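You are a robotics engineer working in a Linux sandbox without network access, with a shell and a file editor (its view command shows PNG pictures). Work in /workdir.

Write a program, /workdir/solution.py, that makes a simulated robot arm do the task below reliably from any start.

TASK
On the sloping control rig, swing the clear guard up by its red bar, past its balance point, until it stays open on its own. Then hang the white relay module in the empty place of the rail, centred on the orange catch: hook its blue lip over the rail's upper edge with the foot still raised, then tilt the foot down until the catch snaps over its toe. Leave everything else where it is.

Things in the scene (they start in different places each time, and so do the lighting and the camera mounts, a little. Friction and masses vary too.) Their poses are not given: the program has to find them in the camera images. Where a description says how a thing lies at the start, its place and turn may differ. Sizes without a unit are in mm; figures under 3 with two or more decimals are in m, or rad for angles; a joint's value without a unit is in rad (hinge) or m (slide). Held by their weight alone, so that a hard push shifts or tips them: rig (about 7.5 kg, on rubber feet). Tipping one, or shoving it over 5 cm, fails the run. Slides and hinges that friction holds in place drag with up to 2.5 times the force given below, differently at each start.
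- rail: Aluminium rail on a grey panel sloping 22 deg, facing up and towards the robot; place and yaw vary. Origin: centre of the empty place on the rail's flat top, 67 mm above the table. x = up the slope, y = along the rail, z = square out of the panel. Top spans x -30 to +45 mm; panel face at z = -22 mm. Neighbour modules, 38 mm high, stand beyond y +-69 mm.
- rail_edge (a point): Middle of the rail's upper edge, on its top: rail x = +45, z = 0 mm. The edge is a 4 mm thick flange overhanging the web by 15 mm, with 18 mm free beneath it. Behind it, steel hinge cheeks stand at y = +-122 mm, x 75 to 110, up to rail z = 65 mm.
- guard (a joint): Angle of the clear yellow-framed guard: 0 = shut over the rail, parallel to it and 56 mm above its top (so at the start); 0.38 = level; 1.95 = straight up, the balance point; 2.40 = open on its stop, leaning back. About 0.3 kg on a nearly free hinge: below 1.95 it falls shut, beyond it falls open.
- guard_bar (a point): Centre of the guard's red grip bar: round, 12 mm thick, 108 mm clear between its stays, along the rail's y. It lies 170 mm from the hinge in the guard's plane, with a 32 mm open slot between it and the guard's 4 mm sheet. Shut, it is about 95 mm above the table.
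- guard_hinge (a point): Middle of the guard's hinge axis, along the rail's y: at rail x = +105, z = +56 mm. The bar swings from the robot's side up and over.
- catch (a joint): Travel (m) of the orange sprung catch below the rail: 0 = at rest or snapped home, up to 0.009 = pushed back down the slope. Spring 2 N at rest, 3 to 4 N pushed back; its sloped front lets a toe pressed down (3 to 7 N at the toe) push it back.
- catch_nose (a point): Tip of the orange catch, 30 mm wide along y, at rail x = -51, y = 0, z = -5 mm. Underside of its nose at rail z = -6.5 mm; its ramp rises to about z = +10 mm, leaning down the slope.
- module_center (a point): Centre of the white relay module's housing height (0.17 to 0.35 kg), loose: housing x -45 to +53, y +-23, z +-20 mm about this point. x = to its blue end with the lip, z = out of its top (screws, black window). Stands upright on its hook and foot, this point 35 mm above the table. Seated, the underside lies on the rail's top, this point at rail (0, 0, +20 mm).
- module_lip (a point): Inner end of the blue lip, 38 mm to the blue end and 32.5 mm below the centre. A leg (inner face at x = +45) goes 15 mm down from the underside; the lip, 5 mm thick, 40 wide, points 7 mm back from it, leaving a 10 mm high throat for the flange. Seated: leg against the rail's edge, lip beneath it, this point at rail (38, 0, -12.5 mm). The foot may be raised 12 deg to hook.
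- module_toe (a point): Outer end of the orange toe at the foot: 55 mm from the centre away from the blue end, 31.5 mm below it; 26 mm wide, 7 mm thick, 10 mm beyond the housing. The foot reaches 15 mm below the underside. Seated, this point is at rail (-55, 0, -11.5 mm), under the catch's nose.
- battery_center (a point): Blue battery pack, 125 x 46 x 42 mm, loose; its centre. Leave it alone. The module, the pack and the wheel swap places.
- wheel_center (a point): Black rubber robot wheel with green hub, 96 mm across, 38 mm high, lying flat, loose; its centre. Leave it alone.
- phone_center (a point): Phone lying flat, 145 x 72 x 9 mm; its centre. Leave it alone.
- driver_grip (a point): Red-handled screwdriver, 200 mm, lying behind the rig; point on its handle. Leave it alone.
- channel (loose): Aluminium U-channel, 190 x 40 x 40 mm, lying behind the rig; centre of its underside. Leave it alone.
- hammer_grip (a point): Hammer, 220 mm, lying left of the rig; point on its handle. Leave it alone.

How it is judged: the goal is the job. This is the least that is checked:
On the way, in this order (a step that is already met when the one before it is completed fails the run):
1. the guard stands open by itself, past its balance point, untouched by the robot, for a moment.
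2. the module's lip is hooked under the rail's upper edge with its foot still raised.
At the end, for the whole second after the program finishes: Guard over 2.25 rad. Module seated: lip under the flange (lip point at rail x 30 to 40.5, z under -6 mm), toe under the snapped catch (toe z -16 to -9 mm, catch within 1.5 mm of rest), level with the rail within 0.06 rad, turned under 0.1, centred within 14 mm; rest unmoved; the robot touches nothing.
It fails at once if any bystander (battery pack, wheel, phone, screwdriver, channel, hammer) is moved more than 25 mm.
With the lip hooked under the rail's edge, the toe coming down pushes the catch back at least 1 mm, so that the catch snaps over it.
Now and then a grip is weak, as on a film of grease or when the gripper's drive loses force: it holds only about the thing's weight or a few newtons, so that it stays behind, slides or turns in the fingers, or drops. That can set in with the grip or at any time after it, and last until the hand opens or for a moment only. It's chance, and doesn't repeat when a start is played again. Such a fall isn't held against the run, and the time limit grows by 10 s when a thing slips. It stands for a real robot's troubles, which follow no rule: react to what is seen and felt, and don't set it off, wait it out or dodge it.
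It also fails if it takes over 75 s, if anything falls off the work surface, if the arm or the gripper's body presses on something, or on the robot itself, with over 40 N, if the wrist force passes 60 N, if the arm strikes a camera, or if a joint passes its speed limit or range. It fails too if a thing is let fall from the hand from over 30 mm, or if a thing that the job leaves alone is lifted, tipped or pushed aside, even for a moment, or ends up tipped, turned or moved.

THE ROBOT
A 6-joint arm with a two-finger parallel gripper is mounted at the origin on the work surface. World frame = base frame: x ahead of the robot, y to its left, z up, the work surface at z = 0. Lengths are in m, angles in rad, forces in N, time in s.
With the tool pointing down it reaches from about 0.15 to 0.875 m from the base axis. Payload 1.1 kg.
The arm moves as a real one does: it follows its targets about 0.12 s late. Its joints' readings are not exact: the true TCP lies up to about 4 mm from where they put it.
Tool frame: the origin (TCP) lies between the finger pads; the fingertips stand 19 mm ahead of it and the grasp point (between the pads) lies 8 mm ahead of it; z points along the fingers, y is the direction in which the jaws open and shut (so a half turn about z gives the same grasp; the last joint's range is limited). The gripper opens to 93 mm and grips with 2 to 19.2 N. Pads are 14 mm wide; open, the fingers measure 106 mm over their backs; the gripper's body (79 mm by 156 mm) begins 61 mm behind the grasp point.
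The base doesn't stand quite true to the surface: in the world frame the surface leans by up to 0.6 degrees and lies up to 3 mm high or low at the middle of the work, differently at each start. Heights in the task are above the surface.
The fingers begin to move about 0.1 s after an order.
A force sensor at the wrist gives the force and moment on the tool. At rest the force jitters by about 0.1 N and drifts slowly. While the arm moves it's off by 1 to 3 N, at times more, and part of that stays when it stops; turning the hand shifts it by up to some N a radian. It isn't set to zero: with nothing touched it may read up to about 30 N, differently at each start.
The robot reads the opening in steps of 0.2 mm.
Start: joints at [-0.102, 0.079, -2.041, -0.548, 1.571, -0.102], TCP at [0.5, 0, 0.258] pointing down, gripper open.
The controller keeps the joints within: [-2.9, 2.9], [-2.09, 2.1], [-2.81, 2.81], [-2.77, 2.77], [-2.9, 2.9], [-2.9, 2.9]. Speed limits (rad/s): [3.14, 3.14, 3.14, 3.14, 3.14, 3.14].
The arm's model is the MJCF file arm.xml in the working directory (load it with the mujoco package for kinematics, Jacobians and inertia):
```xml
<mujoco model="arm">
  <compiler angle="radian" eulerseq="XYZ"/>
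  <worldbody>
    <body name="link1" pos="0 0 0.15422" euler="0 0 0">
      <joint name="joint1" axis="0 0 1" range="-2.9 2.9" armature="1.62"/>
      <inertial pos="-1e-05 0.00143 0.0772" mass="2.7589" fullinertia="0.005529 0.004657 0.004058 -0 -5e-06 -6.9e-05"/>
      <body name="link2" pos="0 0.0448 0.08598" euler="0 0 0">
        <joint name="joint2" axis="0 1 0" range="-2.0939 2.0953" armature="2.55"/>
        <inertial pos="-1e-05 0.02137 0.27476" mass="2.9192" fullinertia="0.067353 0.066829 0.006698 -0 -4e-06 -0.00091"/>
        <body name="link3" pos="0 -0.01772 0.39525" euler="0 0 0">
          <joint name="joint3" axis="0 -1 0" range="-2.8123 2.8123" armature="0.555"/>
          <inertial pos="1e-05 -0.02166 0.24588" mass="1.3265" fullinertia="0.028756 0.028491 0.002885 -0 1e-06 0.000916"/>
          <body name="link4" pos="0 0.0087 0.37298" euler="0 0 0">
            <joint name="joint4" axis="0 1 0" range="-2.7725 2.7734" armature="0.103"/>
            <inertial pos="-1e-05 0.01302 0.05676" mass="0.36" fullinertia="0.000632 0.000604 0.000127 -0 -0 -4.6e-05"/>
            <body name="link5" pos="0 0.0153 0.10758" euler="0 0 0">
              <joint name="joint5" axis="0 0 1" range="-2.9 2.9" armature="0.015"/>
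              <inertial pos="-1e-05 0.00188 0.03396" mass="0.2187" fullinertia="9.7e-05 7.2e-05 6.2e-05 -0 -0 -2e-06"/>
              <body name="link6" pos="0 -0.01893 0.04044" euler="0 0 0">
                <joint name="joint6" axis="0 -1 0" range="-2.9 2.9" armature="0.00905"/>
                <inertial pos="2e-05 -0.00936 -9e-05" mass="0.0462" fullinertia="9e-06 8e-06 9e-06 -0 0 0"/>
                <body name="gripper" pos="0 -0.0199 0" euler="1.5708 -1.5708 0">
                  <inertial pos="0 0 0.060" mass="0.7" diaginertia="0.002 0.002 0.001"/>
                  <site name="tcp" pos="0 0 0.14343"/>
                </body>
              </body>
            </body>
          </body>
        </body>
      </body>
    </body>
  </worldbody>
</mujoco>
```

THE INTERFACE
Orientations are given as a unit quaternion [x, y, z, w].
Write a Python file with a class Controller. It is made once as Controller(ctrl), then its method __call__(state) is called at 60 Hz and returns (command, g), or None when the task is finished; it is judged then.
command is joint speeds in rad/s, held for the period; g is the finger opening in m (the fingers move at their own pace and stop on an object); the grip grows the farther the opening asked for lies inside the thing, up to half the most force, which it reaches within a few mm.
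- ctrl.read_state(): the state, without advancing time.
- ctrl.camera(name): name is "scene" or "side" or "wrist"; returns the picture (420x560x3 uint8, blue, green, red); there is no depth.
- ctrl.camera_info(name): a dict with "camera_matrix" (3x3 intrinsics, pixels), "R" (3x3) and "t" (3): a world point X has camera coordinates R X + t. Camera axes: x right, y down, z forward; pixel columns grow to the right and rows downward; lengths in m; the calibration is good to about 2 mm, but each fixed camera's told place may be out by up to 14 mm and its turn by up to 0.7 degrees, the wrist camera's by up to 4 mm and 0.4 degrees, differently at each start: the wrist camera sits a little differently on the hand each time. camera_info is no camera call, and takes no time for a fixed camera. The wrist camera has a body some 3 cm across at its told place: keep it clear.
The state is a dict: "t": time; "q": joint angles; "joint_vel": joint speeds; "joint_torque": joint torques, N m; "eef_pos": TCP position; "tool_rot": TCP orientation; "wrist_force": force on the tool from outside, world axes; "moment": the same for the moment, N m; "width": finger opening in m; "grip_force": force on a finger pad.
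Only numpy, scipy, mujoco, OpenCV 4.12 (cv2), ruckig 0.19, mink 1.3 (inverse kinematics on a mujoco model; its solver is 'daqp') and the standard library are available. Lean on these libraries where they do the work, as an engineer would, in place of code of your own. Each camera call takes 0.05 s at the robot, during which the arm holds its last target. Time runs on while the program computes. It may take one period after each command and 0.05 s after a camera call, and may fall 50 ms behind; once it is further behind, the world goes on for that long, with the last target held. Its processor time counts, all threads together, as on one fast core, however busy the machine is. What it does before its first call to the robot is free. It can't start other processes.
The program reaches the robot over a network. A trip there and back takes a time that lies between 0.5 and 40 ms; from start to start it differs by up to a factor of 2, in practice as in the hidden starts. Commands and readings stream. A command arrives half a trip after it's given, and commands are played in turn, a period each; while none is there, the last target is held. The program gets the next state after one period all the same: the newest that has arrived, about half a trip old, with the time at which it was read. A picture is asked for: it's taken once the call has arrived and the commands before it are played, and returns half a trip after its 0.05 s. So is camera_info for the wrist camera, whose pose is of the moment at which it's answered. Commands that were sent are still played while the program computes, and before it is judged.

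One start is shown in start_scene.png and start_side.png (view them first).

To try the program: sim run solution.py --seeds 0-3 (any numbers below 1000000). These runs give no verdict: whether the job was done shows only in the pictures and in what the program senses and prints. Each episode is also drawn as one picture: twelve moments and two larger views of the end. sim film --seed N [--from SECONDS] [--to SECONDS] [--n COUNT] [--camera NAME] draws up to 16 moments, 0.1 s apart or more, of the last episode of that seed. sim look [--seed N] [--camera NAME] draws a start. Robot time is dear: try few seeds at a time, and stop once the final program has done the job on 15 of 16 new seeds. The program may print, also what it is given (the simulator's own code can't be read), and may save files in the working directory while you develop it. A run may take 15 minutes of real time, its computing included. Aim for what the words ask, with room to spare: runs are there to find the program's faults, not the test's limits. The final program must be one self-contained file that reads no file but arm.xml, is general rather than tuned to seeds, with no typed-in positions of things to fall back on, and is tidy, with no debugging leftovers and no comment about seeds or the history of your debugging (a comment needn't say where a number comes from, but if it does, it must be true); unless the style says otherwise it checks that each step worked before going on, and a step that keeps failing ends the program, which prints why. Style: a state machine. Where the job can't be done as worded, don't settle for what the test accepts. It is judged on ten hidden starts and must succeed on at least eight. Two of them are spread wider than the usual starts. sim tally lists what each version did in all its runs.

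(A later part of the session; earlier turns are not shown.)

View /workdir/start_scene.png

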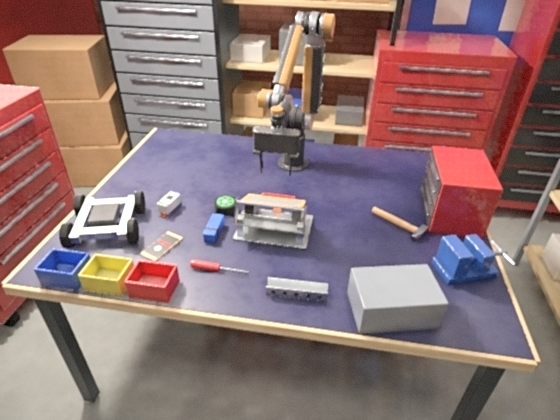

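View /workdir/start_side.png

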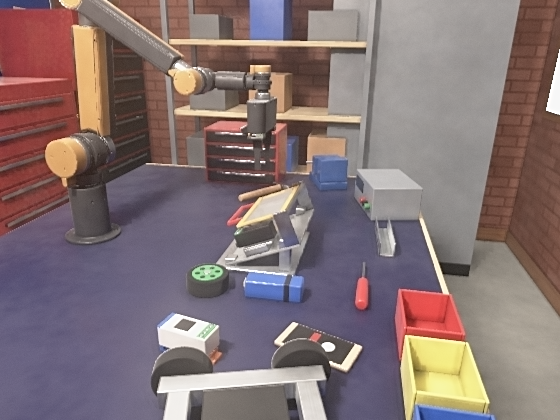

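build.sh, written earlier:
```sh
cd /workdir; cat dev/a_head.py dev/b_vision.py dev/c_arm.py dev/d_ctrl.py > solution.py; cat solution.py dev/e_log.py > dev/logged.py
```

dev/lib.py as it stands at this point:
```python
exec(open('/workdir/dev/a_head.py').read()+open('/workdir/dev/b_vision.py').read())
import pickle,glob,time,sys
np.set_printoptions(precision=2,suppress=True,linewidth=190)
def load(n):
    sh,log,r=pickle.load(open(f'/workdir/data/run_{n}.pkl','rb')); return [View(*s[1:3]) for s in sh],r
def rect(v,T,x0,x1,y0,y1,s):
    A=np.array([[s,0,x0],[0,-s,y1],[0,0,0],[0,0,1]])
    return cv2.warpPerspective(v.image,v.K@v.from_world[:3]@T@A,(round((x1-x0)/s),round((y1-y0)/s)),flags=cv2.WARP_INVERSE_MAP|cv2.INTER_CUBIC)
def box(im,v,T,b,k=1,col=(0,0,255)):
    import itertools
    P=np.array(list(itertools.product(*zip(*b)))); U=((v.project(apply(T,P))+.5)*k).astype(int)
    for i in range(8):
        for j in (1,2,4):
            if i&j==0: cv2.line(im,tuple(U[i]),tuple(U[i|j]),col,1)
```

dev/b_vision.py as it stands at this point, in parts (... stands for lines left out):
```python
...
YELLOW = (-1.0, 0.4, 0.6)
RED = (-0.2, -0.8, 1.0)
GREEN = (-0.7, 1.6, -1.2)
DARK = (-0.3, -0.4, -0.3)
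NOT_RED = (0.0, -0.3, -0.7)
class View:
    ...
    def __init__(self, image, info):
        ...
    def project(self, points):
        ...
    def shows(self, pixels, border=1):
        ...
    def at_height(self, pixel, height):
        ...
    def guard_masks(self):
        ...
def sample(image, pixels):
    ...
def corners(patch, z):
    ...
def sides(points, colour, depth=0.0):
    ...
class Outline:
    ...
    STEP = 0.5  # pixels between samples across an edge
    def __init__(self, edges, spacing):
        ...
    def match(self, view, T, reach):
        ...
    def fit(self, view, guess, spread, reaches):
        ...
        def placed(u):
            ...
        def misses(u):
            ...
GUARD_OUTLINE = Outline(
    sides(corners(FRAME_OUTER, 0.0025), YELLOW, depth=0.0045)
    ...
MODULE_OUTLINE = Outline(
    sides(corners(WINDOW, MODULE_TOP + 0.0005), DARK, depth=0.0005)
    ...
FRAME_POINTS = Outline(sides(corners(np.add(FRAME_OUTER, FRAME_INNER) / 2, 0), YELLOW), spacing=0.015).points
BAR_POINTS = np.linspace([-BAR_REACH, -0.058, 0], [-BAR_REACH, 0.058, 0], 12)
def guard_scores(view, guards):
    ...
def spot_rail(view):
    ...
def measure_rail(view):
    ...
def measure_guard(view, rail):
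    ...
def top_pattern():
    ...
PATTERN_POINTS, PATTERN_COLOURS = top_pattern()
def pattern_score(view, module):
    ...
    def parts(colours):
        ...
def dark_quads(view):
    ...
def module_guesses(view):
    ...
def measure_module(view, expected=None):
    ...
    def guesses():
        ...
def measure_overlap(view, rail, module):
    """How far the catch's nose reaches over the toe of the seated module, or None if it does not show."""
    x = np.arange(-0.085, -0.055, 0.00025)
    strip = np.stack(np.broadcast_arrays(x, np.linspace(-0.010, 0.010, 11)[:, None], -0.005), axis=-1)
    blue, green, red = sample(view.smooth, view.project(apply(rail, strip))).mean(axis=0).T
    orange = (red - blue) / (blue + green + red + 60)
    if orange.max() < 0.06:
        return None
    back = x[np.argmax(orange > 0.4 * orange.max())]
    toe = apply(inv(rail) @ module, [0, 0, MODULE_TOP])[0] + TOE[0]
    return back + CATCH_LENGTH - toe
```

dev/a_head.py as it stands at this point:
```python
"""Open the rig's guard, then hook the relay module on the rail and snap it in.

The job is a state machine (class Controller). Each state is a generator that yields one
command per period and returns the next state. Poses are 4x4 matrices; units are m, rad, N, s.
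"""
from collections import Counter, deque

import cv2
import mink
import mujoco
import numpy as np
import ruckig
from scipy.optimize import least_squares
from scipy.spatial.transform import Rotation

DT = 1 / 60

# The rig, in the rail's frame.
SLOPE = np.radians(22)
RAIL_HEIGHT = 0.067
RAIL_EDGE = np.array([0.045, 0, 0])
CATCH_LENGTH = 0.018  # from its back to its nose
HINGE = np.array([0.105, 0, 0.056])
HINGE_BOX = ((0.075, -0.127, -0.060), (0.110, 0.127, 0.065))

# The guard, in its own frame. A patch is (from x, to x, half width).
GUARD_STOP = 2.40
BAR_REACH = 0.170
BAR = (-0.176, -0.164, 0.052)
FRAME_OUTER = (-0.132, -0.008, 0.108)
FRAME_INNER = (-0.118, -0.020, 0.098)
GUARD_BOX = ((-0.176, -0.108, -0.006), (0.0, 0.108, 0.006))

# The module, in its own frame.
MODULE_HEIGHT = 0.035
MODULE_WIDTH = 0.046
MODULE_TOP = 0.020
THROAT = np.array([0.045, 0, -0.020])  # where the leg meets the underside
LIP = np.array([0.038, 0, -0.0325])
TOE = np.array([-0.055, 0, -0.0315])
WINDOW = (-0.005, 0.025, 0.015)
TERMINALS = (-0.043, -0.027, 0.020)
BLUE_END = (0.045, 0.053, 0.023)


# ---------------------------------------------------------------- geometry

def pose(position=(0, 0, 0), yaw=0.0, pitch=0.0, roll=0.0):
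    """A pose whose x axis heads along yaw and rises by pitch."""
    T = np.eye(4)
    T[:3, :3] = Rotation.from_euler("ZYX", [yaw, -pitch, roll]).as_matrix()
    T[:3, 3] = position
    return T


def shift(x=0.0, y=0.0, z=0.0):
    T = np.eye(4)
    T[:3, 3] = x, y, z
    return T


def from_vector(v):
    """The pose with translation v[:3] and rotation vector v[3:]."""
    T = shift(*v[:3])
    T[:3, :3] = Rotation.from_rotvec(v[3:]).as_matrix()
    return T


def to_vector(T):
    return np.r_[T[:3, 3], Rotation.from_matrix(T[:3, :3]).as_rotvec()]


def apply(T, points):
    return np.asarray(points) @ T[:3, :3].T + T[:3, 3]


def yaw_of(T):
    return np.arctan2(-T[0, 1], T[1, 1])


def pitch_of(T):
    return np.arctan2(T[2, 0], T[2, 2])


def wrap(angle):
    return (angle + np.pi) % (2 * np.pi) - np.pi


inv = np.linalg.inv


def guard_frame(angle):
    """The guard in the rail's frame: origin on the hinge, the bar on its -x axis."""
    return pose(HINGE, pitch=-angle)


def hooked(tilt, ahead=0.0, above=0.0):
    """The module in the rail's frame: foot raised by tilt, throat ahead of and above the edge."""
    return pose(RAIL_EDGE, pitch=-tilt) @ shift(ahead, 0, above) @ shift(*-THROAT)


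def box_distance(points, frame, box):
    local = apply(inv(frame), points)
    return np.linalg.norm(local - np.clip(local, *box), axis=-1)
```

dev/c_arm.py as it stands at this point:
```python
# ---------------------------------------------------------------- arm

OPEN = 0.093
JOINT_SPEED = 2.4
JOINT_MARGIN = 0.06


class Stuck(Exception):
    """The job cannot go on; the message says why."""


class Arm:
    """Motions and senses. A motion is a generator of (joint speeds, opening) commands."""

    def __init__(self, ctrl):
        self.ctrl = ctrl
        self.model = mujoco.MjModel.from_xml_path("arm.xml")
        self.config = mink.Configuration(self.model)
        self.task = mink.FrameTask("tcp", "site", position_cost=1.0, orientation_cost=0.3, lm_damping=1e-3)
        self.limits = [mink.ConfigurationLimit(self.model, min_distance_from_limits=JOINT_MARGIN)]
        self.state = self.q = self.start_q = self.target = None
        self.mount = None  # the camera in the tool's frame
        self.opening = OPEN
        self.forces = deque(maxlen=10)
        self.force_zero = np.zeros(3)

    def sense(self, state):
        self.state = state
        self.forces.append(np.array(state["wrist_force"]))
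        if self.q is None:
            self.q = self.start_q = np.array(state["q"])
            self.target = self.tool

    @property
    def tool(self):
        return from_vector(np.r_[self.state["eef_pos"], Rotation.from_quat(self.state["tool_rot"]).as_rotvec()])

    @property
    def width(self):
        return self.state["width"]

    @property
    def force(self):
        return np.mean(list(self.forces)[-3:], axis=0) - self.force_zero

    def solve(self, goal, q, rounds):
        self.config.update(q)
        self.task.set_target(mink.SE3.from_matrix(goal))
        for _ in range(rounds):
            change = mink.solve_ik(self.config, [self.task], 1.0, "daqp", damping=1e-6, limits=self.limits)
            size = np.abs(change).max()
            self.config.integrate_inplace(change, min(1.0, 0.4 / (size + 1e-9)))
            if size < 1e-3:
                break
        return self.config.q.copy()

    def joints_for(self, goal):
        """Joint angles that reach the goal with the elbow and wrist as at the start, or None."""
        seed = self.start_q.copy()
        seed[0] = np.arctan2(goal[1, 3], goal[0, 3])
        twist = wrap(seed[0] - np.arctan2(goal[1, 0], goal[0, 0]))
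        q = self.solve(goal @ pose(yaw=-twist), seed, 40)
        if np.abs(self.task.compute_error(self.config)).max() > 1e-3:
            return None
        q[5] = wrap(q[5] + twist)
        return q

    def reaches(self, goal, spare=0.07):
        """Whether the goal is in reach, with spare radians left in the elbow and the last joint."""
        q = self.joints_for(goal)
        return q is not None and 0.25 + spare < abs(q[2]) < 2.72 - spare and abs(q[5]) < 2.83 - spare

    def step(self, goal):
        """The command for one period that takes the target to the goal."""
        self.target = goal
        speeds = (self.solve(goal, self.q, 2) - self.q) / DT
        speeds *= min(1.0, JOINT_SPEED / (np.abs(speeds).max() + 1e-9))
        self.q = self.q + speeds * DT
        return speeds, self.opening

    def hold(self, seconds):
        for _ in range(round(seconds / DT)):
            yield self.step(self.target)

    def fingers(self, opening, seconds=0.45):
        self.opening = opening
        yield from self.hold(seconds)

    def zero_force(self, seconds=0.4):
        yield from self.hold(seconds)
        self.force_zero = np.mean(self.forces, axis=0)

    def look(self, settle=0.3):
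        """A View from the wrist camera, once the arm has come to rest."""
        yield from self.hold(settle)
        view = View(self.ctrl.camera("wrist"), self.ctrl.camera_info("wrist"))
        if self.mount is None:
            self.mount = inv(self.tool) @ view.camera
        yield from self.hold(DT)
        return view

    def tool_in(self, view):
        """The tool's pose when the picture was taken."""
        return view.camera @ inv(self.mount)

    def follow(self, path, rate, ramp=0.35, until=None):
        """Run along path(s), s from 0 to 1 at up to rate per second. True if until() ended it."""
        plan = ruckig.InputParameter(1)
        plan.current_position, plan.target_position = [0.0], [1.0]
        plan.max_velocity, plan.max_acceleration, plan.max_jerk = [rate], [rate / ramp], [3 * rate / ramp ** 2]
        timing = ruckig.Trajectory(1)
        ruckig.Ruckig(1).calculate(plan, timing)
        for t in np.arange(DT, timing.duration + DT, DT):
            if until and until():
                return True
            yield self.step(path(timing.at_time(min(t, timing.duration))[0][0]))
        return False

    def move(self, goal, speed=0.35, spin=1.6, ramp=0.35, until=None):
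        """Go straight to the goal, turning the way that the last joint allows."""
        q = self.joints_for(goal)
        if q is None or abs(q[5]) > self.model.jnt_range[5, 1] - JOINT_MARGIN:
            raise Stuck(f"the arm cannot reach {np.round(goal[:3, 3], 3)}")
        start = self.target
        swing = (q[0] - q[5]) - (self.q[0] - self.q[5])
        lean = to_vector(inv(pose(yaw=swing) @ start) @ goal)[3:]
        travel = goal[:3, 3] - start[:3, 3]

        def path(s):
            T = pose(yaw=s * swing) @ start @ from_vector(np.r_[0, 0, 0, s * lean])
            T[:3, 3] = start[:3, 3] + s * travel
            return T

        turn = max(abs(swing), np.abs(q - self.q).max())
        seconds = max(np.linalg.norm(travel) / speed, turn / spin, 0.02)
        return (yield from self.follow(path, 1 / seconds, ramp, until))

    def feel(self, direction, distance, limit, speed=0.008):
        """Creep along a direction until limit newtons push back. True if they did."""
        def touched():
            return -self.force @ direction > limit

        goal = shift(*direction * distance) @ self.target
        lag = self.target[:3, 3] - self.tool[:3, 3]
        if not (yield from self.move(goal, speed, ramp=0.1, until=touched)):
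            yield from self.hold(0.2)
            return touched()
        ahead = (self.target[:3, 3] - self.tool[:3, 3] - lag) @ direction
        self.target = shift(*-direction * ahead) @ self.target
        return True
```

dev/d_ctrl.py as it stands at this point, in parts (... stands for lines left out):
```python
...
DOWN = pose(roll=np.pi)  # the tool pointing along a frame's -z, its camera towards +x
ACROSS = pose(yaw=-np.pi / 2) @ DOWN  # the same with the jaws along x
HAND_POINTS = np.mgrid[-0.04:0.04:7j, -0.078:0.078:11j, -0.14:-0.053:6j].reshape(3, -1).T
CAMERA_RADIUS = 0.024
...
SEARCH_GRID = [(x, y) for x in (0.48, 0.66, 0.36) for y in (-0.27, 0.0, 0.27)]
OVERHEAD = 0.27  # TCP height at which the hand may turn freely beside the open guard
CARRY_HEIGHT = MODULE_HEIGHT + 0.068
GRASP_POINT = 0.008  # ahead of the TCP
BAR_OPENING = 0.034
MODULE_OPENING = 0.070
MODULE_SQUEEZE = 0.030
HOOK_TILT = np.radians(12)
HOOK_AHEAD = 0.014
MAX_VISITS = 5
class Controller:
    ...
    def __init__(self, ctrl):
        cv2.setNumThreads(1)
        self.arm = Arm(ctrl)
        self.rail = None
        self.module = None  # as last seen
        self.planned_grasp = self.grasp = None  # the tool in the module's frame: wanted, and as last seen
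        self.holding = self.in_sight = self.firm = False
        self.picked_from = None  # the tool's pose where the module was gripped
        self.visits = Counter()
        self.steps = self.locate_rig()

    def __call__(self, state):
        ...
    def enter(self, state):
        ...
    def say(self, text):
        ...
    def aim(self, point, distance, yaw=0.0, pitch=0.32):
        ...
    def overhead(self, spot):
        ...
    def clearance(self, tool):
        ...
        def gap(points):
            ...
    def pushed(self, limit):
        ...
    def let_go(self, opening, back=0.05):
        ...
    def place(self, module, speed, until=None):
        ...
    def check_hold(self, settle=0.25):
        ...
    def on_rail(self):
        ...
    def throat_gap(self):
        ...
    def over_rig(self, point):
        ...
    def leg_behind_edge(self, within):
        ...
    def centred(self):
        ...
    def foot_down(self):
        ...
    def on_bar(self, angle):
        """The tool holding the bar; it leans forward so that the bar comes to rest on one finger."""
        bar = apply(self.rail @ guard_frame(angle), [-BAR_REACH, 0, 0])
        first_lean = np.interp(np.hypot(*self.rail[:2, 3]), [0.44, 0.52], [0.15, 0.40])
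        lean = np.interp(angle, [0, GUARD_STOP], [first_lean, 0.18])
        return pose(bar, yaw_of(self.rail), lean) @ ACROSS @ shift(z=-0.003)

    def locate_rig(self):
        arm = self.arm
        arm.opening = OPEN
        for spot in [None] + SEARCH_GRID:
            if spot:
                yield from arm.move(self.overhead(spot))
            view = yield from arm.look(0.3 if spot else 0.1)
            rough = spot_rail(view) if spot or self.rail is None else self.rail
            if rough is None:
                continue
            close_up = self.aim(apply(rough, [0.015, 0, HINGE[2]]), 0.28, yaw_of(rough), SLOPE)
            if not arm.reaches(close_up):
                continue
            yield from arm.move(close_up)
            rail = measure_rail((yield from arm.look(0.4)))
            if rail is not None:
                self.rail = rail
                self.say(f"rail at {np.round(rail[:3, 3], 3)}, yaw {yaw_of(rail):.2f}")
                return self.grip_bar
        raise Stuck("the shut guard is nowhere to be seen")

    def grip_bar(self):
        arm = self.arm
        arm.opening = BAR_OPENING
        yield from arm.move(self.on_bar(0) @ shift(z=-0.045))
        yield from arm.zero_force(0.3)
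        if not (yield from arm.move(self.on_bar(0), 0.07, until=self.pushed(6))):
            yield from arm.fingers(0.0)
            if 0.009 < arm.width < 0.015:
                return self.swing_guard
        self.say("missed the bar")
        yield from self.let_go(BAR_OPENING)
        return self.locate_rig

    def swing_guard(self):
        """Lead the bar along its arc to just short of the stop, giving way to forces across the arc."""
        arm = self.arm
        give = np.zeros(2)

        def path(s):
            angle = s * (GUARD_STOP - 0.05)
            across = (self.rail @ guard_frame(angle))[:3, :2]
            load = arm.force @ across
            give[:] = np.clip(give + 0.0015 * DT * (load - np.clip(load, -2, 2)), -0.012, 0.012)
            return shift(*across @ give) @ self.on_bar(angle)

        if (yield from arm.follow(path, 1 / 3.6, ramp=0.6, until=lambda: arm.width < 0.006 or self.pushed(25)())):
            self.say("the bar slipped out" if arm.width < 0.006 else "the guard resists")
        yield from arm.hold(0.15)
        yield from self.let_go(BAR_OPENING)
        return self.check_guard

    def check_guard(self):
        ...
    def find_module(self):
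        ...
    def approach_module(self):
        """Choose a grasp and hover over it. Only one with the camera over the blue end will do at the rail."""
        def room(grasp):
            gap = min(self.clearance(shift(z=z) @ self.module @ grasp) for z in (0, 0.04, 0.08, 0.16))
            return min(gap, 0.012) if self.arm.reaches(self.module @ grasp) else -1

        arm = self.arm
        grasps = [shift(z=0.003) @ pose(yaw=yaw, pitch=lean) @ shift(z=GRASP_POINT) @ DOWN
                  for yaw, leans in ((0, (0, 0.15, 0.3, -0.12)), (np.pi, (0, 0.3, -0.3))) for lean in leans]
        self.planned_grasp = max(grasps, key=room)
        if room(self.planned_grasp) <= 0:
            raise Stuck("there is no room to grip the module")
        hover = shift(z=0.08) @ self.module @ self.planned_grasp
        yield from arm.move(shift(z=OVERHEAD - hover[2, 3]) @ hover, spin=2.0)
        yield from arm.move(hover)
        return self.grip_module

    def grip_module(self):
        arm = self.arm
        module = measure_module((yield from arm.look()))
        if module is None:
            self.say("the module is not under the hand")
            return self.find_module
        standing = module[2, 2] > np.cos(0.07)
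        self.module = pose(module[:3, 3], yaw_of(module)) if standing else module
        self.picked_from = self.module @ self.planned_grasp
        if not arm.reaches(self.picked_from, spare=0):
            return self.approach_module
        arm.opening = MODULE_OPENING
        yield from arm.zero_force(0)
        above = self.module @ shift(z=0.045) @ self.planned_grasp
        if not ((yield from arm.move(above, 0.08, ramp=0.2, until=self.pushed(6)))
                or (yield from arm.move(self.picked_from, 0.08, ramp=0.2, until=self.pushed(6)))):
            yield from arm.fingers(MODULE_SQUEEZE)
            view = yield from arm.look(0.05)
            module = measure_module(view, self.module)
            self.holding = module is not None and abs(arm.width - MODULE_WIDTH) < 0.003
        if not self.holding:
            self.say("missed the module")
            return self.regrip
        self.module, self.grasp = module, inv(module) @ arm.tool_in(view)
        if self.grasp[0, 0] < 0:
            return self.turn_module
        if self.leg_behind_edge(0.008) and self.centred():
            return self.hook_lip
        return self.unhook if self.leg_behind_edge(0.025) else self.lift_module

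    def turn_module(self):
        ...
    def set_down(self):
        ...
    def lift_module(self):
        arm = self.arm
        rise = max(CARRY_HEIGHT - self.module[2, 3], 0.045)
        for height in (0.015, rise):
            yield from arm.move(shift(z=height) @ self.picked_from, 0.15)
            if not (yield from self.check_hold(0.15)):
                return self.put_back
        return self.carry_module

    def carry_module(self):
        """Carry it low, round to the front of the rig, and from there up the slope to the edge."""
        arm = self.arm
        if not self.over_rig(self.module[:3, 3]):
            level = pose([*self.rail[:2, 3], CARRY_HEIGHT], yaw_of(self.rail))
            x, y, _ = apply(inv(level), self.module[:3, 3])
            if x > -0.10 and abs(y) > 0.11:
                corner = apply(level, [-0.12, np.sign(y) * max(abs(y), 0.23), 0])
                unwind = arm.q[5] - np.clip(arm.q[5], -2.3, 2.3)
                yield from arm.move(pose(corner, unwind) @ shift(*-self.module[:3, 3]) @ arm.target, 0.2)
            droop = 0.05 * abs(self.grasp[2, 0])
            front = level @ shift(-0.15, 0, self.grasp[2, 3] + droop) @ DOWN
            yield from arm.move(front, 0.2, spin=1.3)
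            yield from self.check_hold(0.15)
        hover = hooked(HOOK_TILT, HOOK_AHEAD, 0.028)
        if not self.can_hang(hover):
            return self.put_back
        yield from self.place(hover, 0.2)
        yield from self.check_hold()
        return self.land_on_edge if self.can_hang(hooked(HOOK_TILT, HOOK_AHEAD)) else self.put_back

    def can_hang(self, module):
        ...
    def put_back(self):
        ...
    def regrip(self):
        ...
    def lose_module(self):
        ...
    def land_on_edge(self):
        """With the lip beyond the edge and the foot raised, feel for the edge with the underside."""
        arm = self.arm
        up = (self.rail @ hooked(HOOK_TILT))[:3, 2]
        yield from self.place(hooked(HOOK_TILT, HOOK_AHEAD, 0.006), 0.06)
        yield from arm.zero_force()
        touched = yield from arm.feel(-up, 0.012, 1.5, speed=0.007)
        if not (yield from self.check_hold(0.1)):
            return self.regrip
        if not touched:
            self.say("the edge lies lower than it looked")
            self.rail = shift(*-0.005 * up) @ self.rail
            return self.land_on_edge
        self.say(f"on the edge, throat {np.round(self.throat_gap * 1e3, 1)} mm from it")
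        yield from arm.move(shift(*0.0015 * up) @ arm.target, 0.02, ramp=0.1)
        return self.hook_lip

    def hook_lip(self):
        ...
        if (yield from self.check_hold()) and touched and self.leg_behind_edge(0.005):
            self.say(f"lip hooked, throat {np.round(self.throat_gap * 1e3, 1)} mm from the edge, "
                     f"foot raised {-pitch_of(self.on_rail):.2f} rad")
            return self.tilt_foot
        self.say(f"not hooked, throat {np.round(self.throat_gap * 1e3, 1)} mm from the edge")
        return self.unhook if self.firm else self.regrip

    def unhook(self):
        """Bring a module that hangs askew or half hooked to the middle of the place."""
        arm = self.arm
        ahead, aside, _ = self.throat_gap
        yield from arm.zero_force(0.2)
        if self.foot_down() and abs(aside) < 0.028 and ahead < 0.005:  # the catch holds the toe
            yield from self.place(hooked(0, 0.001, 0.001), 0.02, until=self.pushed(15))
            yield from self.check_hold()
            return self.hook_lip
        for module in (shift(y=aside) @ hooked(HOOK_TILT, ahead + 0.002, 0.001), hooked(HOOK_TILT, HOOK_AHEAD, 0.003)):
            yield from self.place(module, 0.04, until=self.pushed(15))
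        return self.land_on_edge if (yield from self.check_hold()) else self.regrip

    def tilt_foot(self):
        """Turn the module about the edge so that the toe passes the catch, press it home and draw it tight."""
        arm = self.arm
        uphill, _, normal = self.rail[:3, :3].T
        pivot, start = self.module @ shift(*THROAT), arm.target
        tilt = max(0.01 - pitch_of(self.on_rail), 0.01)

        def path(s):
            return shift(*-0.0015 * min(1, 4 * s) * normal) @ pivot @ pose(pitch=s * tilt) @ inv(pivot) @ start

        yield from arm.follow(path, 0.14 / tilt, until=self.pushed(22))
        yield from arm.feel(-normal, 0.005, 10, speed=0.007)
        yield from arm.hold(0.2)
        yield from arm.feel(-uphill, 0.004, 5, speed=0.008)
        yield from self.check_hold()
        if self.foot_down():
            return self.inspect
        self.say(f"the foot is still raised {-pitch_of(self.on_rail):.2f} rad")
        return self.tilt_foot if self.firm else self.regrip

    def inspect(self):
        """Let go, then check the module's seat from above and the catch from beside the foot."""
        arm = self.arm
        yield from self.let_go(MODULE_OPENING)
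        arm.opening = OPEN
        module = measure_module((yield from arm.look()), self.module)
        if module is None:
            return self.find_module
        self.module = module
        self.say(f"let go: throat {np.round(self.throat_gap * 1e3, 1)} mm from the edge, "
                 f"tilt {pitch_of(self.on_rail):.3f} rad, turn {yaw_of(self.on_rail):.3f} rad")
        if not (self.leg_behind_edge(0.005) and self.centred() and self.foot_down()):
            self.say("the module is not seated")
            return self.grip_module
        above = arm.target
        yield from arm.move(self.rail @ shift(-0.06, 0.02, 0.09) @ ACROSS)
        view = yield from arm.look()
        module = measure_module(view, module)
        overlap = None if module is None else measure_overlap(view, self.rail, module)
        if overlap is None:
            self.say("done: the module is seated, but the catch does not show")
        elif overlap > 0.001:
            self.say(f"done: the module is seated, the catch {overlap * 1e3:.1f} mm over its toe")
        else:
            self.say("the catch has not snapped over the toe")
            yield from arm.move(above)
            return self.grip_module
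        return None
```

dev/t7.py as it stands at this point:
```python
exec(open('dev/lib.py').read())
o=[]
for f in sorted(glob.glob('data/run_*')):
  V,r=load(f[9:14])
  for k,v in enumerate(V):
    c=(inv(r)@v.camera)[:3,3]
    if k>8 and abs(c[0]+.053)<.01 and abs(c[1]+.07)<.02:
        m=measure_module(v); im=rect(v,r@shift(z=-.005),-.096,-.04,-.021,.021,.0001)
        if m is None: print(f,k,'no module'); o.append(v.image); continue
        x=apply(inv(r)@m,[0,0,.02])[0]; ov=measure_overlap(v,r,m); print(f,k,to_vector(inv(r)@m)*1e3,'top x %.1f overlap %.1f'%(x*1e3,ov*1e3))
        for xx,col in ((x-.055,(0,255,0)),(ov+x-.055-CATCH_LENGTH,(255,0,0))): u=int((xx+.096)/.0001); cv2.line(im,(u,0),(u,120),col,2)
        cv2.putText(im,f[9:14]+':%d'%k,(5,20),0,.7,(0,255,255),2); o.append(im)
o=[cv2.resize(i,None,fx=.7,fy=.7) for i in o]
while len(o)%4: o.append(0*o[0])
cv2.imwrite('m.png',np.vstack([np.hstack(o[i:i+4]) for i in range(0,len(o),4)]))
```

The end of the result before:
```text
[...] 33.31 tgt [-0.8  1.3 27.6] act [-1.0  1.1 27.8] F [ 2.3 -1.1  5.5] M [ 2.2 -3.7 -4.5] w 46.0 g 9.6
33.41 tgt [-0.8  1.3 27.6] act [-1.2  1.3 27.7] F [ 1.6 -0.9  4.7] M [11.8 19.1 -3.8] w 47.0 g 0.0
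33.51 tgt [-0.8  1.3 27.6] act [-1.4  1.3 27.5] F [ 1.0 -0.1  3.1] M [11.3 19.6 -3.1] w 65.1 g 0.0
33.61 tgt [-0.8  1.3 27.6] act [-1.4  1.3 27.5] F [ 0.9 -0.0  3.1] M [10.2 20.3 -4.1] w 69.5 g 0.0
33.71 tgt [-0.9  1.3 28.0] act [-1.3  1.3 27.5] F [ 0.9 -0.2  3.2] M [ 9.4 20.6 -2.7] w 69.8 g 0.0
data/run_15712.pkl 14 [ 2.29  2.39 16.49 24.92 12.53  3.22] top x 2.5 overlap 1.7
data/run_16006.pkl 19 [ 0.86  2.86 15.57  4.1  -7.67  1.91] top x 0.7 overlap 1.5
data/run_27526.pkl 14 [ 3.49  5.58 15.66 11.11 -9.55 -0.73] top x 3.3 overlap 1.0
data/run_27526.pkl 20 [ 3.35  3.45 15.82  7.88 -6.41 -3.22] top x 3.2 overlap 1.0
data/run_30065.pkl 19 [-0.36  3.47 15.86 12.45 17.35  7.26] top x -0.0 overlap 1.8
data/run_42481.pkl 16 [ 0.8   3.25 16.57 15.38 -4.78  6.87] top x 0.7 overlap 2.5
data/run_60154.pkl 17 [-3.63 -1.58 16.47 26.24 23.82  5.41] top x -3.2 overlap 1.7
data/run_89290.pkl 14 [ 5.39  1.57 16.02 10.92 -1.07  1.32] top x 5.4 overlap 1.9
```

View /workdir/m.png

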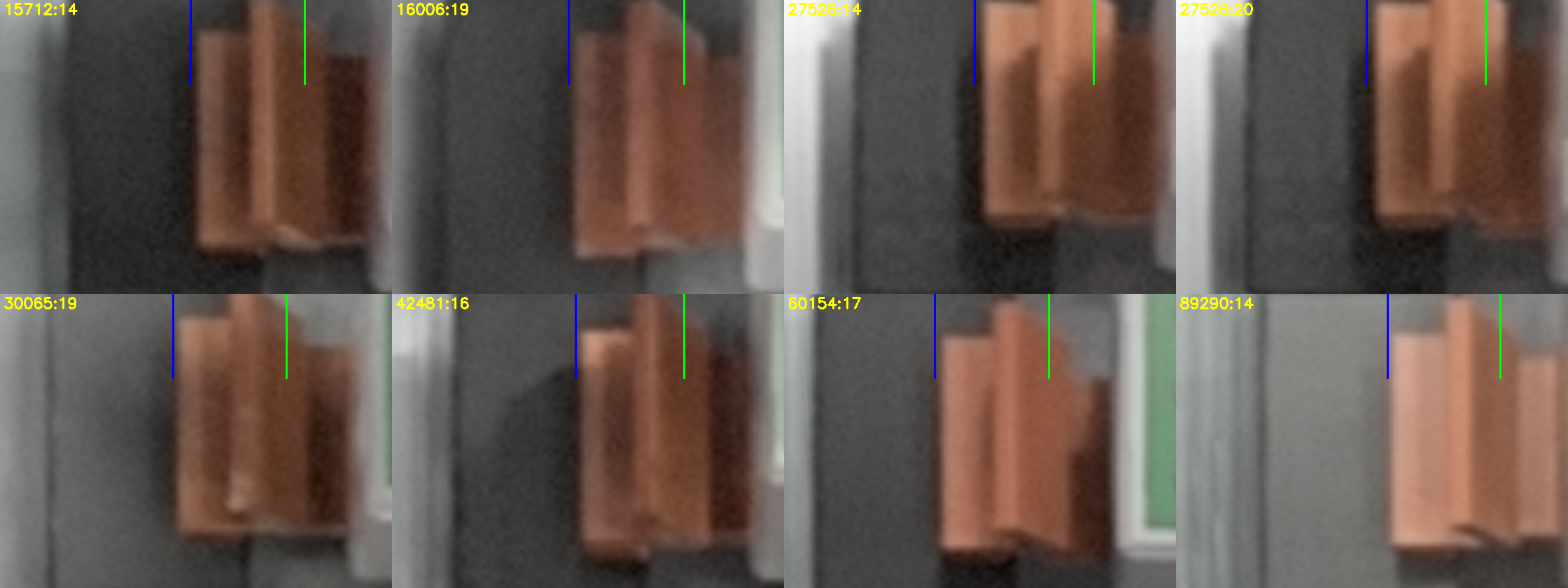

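```bash
cd /workdir; python - <<'E'
def rep(a,b):
    global s
    assert s.count(a)==1,(a,s.count(a)); s=s.replace(a,b)
def between(a,b,new):
    global s
    i=s.index(a); j=s.index(b,i); s=s[:i]+new+s[j:]
s=open('dev/b_vision.py').read()
between("    blue, green, red = sample","    toe = apply",'''    blue, _, red = sample(view.smooth, view.project(apply(rail, strip))).mean(axis=0).T
    rise = np.gradient(red - blue)
    edges, _ = find_peaks(rise, height=max(0.5 * rise.max(), 0.8), distance=8)
    if not len(edges):
        return None
''')
rep("return back + CATCH_LENGTH","return x[edges[0]] + CATCH_LENGTH")
open('dev/b_vision.py','w').write(s)
s=open('dev/a_head.py').read()
rep("from scipy.spatial","from scipy.signal import find_peaks\nfrom scipy.spatial")
open('dev/a_head.py','w').write(s)
s=open('dev/c_arm.py').read()
rep('''    def step(self, goal):''','''    def first_reached(self, goals):
        """The first of the goals that is in reach, else the last."""
        return next(filter(self.reaches, goals), goals[-1])

    def step(self, goal):''')
open('dev/c_arm.py','w').write(s)

s=open('dev/d_ctrl.py').read()
rep('''            close_up = self.aim(apply(rough, [0.015, 0, HINGE[2]]), 0.28, yaw_of(rough), SLOPE)
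''','''            middle = apply(rough, [0.015, 0, HINGE[2]])
            close_up = arm.first_reached([self.aim(middle, 0.28, yaw_of(rough), pitch) for pitch in (SLOPE, 0.15)])
''')
between("        above = self.module @ shift(z=0.045)","            yield from arm.fingers(MODULE_SQUEEZE)",'''        for goal in (self.module @ shift(z=0.045) @ self.planned_grasp, self.picked_from):
            if (yield from arm.move(goal, 0.07, ramp=0.2, until=self.pushed(5))):
                arm.target = arm.tool @ shift(z=-0.003)
                yield from arm.hold(0.3)
                break
        if np.linalg.norm(arm.target[:3, 3] - self.picked_from[:3, 3]) < 0.012:
            self.picked_from = arm.target
''')
between("            droop = 0.05","            yield from self.check_hold(0.15)\n        hover",'''            height = self.grasp[2, 3] + 0.05 * abs(self.grasp[2, 0])  # a tilted module's end hangs lower
            fronts = [level @ shift(-back, 0, height + extra) @ DOWN
                      for back, extra in ((0.15, 0), (0.11, 0.03), (0.07, 0.06))]
            yield from arm.move(arm.first_reached(fronts), 0.2, spin=1.3)
''')
between("        touched = yield from arm.feel(-up","    def unhook",'''        touched = yield from arm.feel(-up, 0.012, 1.3, speed=0.007)
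        yield from self.check_hold(0.15)
        if not self.can_hang(hooked(HOOK_TILT, HOOK_AHEAD)):
            return self.regrip
        if touched or self.firm:  # what was felt corrects the height that was seen
            self.rail = shift(*up * (self.throat_gap @ self.on_rail[:3, 2])) @ self.rail
            if not touched:
                self.say("the edge lies lower than it looked")
                return self.land_on_edge
        yield from self.place(hooked(HOOK_TILT, HOOK_AHEAD, 0.0015), 0.03)
        return self.hook_lip

    def hook_lip(self):
        """Draw the module down the slope until its leg meets the edge, the lip under the flange."""
        arm = self.arm
        yield from arm.zero_force()
        along = (arm.target @ inv(self.grasp))[:3, 0]
        yield from arm.feel(-along, max(self.throat_gap[0], 0) + 0.004, 1.5, speed=0.009)
        yield from self.check_hold()
        gap = f"throat {np.round(self.throat_gap * 1e3, 1)} mm from the edge"
        if self.in_sight and self.leg_behind_edge(0.0045):
            self.say(f"lip hooked: {gap}, foot raised {-pitch_of(self.on_rail):.2f} rad")
            return self.tilt_foot
        self.say(f"not hooked: {gap}")
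        return self.unhook if self.firm else self.regrip

''')
rep('''        tilt = max(0.01 - pitch_of(self.on_rail), 0.01)

        def path(s):
            return shift(*-0.0015 * min(1, 4 * s) * normal) @ pivot @ pose(pitch=s * tilt) @ inv(pivot) @ start
''','''        tilt = max(0.01 - pitch_of(self.on_rail), 0.001)
        sink = np.clip(self.throat_gap[2], 0, 0.005)

        def path(s):
            return shift(*-sink * min(1, 3 * s) * normal) @ pivot @ pose(pitch=s * tilt) @ inv(pivot) @ start
''')
rep("arm.feel(-uphill, 0.004, 5, speed=0.008)","arm.feel(-uphill, 0.005, 4, speed=0.008)")
between("        above = arm.target\n","        if overlap is None:",'''        above, beside = arm.target, self.rail @ shift(-0.06, 0.02, 0.09) @ ACROSS
        overlap = None
        if arm.reaches(beside):
            yield from arm.move(beside)
            view = yield from arm.look()
            module = measure_module(view, module)
            overlap = None if module is None else measure_overlap(view, self.rail, module)
''')
rep("overlap > 0.001:","overlap > 0.0008:")
open('dev/d_ctrl.py','w').write(s)
E
python dev/t7.py
cat > dev/t8.py <<'E'
exec(open('dev/lib.py').read())
for f in sorted(glob.glob('data/run_*')):
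    sh,log,r=pickle.load(open(f,'rb')); t=np.array([l[0]['t'] for l in log]); F=np.array([np.linalg.norm(l[2]) for l in log]); m=(t>4)&(t<10.5)
    print(f,'swing peak %.1f at %.1f'%(F[m].max(),t[m][F[m].argmax()]),'later %.1f at %.1f'%(F[t>11].max(),t[t>11][F[t>11].argmax()]))
sh,log,r=pickle.load(open('data/run_30065.pkl','rb')); t=np.array([l[0]['t'] for l in log])
for s in sh[4:13]:
    st=log[np.argmin(abs(t-s[0]))][0]; T=from_vector(np.r_[st['eef_pos'],Rotation.from_quat(st['tool_rot']).as_rotvec()]); m=measure_module(View(*s[1:3]))
    print(round(s[0],1),to_vector(inv(T@pose(roll=np.pi))@m)*1e3)
E
python dev/t8.py
```

```text
data/run_15712.pkl 14 [ 2.29  2.39 16.49 24.92 12.53  3.22] top x 2.5 overlap 2.2
data/run_16006.pkl 19 [ 0.86  2.86 15.57  4.1  -7.67  1.91] top x 0.7 overlap 2.3
data/run_27526.pkl 14 [ 3.49  5.58 15.66 11.11 -9.55 -0.73] top x 3.3 overlap 2.2
data/run_27526.pkl 20 [ 3.35  3.45 15.82  7.88 -6.41 -3.22] top x 3.2 overlap 2.3
data/run_30065.pkl 19 [-0.36  3.47 15.86 12.45 17.35  7.26] top x -0.0 overlap 2.3
data/run_42481.pkl 16 [ 0.8   3.25 16.57 15.38 -4.78  6.87] top x 0.7 overlap 3.0
data/run_60154.pkl 17 [-3.63 -1.58 16.47 26.24 23.82  5.41] top x -3.2 overlap 2.7
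data/run_89290.pkl 14 [ 5.39  1.57 16.02 10.92 -1.07  1.32] top x 5.4 overlap 2.4
data/run_15712.pkl swing peak 10.6 at 7.0 later 13.0 at 34.3
data/run_16006.pkl swing peak 9.7 at 6.6 later 13.1 at 45.0
data/run_27526.pkl swing peak 12.1 at 6.6 later 17.1 at 42.9
data/run_30065.pkl swing peak 9.2 at 6.7 later 15.2 at 39.0
data/run_42481.pkl swing peak 9.8 at 6.5 later 12.8 at 41.1
data/run_60154.pkl swing peak 17.1 at 4.7 later 18.6 at 36.2
data/run_89290.pkl swing peak 11.1 at 7.0 later 13.5 at 32.5
data/run_95257.pkl swing peak 14.8 at 9.9 later 18.8 at 39.2
16.1 [ -0.64  -2.28 -88.76  13.43  -4.1    2.09]
18.2 [  0.94  -2.19  -7.94  -1.77 -16.33  10.85]
18.9 [  0.87  -2.24  -8.04  -5.03 -14.03   9.74]
19.9 [  0.88  -2.22  -8.03  -3.6  -14.67  10.43]
23.4 [ -2.53  -2.42 -14.62  -4.12 324.07   4.83]
24.9 [ -3.54  -3.84 -14.36 -89.86 403.14  15.69]
27.6 [ -3.22  -2.37 -14.81  -7.96 377.61   4.01]
29.1 [-25.33  -1.9  -70.09 -77.36 176.89  22.53]
31.0 [  0.27  -2.35  -9.32 -14.04  17.05   8.  ]
```

```bash
cd /workdir; python - <<'E'
def rep(a,b):
    global s
    assert s.count(a)==1,(a,s.count(a)); s=s.replace(a,b)
def between(a,b,new):
    global s
    i=s.index(a); j=s.index(b,i); s=s[:i]+new+s[j:]
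s=open('dev/d_ctrl.py').read()
rep("grasps = [shift(z=0.003) @","grasps = [shift(0.003, 0, 0.003) @")
rep("overlap > 0.0008","overlap > 0.0005")
rep('''    def locate_rig(self):''','''    def on_bar_yielding(self, angle):
        """The same, giving way a little each period to forces across the bar's arc."""
        across = (self.rail @ guard_frame(angle))[:3, :2]
        load = self.arm.force @ across
        self.give = np.clip(self.give + 0.0015 * DT * (load - np.clip(load, -2, 2)), -0.012, 0.012)
        return shift(*across @ self.give) @ self.on_bar(angle)

    def locate_rig(self):''')
rep('''            yield from arm.fingers(0.0)
''','''            arm.opening, self.give = 0.0, np.zeros(2)
            for _ in range(round(0.7 / DT)):
                yield arm.step(self.on_bar_yielding(0))
''')
between('''        """Lead the bar along''','''            self.say("the bar slipped''','''        """Lead the bar along its arc to just short of the stop."""
        arm = self.arm
        if (yield from arm.follow(lambda s: self.on_bar_yielding(s * (GUARD_STOP - 0.05)), 1 / 3.6, ramp=0.6,
                                  until=lambda: arm.width < 0.006 or np.linalg.norm(arm.force) > 25)):
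''')
rep("        self.module = None ","        self.give = np.zeros(2)  # how far the hand has given way: along the guard, along the bar\n        self.module = None ")
open('dev/d_ctrl.py','w').write(s)
E
cat > dev/f_fault.py <<'E'

_L=Controller
class Controller(_L):
    name=None; t0=0; until=-1; todo=None
    def enter(s,state): s.name=state.__name__; s.t0=s.arm.state['t']; _L.enter(s,state)
    def __call__(s,st):
        r=_L.__call__(s,st)
        if s.todo is None: s.todo=list(FAULTS.get(s.id,[]))
        if s.todo and s.name==s.todo[0][0] and st['t']-s.t0>=s.todo[0][1]:
            f=s.todo.pop(0); print('   FAULT',f,round(st['t'],1)); s.until=st['t']+f[3]; s.fg=f[2]
        if r is not None and st['t']<s.until: r=(r[0],s.fg)
        return r
E
sh dev/build.sh; (cat dev/logged.py dev/f_fault.py; echo "FAULTS={'95257':[('carry_module',1.0,.049,.4)],'89290':[('swing_guard',.6,.04,.5),('carry_module',1.2,.049,.4)],'27526':[('land_on_edge',0,.049,.4)],'15712':[('carry_module',2.6,.049,.4)]}") > dev/faulty.py; sim run dev/faulty.py --seeds 0,1,2,5,7
```

```text
seed 0: ran (48.81 s, 0.1 s of it while the program computed)
  peaks (forces smoothed over 0.04 s; joint_speed as a share of its limit): {'wrist_N': 10.91, 'joint_speed': 0.56}
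  printed:
    id 95257
      1.5 s  rail at [0.584 0.022 0.074], yaw -0.10
     11.2 s  the guard stands open at 2.40 rad
     13.5 s  module at [ 0.575 -0.309  0.035], yaw 1.53
       FAULT ('carry_module', 1.0, 0.049, 0.4) 21.0
     21.6 s  the module slipped out
     25.1 s  module at [ 0.427 -0.269  0.035], yaw 1.46
     40.9 s  lip hooked: throat [2.7 0.1 2.5] mm from the edge, foot raised 0.20 rad
     45.6 s  let go: throat [ 0.8  0.4 -1. ] mm from the edge, tilt 0.020 rad, turn -0.001 rad
     47.4 s  done: the module is seated, the catch 2.7 mm over its toe
seed 1: ran (50.4 s, 0.17 s of it while the program computed)
  peaks (forces smoothed over 0.04 s; joint_speed as a share of its limit): {'wrist_N': 10.55, 'joint_speed': 0.66}
  printed:
    id 89290
      1.5 s  rail at [0.579 0.156 0.071], yaw 0.36
       FAULT ('swing_guard', 0.6, 0.04, 0.5) 5.7
      6.5 s  the bar slipped out
      8.2 s  the guard is not open
     10.3 s  rail at [0.579 0.155 0.071], yaw 0.36
     19.9 s  the guard stands open at 2.44 rad
     22.1 s  module at [ 0.445 -0.08   0.035], yaw -2.78
       FAULT ('carry_module', 1.2, 0.049, 0.4) 30.7
     31.3 s  the module slipped out
     49.0 s  giving up: the module's top is nowhere to be seen; it may have toppled
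seed 2: ran (47.02 s, 0.28 s of it while the program computed)
  peaks (forces smoothed over 0.04 s; joint_speed as a share of its limit): {'wrist_N': 20.32, 'joint_speed': 0.55}
  printed:
    id 27526
      1.5 s  rail at [0.536 0.075 0.068], yaw -0.07
     11.2 s  the guard stands open at 2.40 rad
     13.5 s  module at [ 0.63  -0.154  0.035], yaw 0.52
       FAULT ('land_on_edge', 0, 0.049, 0.4) 25.2
     28.7 s  weak hold: slid 24.7 mm, turned 0.20 rad, grip 9.6 N
     31.2 s  not hooked: throat [ 7.   0.  -1.5] mm from the edge
     40.1 s  lip hooked: throat [ 1.3 -1.9 -0.4] mm from the edge, foot raised -0.02 rad
     42.3 s  weak hold: slid 6.0 mm, turned 0.01 rad, grip 9.6 N
     43.7 s  let go: throat [ 1.6 -1.2 -0.8] mm from the edge, tilt 0.027 rad, turn -0.004 rad
     45.6 s  done: the module is seated, the catch 2.0 mm over its toe
seed 5: ran (38.91 s, 0.12 s of it while the program computed)
  peaks (forces smoothed over 0.04 s; joint_speed as a share of its limit): {'wrist_N': 12.8, 'joint_speed': 0.63}
  printed:
    id 60154
      1.5 s  rail at [0.521 0.099 0.069], yaw 0.02
     11.3 s  the guard stands open at 2.34 rad
     13.6 s  module at [ 0.466 -0.221  0.035], yaw -1.01
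     30.8 s  weak hold: slid 1.5 mm, turned 0.09 rad, grip 9.6 N
     30.8 s  lip hooked: throat [ 0.7 -0.   4.7] mm from the edge, foot raised 0.12 rad
     34.2 s  weak hold: slid 6.2 mm, turned 0.01 rad, grip 9.6 N
     35.7 s  let go: throat [-0.6  0.3 -0.6] mm from the edge, tilt 0.015 rad, turn 0.001 rad
     37.5 s  done: the module is seated, the catch 2.2 mm over its toe
seed 7: ran (50.67 s, 0.1 s of it while the program computed)
  peaks (forces smoothed over 0.04 s; joint_speed as a share of its limit): {'wrist_N': 12.63, 'joint_speed': 0.55}
  printed:
    id 15712
      1.9 s  rail at [0.459 0.235 0.073], yaw 0.00
     11.6 s  the guard stands open at 2.38 rad
     14.0 s  module at [ 0.475 -0.433  0.035], yaw -0.46
       FAULT ('carry_module', 2.6, 0.049, 0.4) 23.1
     23.6 s  the module slipped out
     26.6 s  module at [ 0.315 -0.167  0.035], yaw -0.47
     42.8 s  lip hooked: throat [1.8 0.3 2.5] mm from the edge, foot raised 0.20 rad
     47.4 s  let go: throat [ 0.1  0.6 -0.8] mm from the edge, tilt 0.018 rad, turn 0.002 rad
     49.3 s  done: the module is seated, the catch 2.7 mm over its toe
seed 0 drawn, picture: /workdir/pics/film_20_0.png
seed 1 drawn, picture: /workdir/pics/film_20_1.png
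seed 2 drawn, picture: /workdir/pics/film_20_2.png
seed 5 drawn, picture: /workdir/pics/film_20_5.png
seed 7 drawn, picture: /workdir/pics/film_20_7.png
5 run
```

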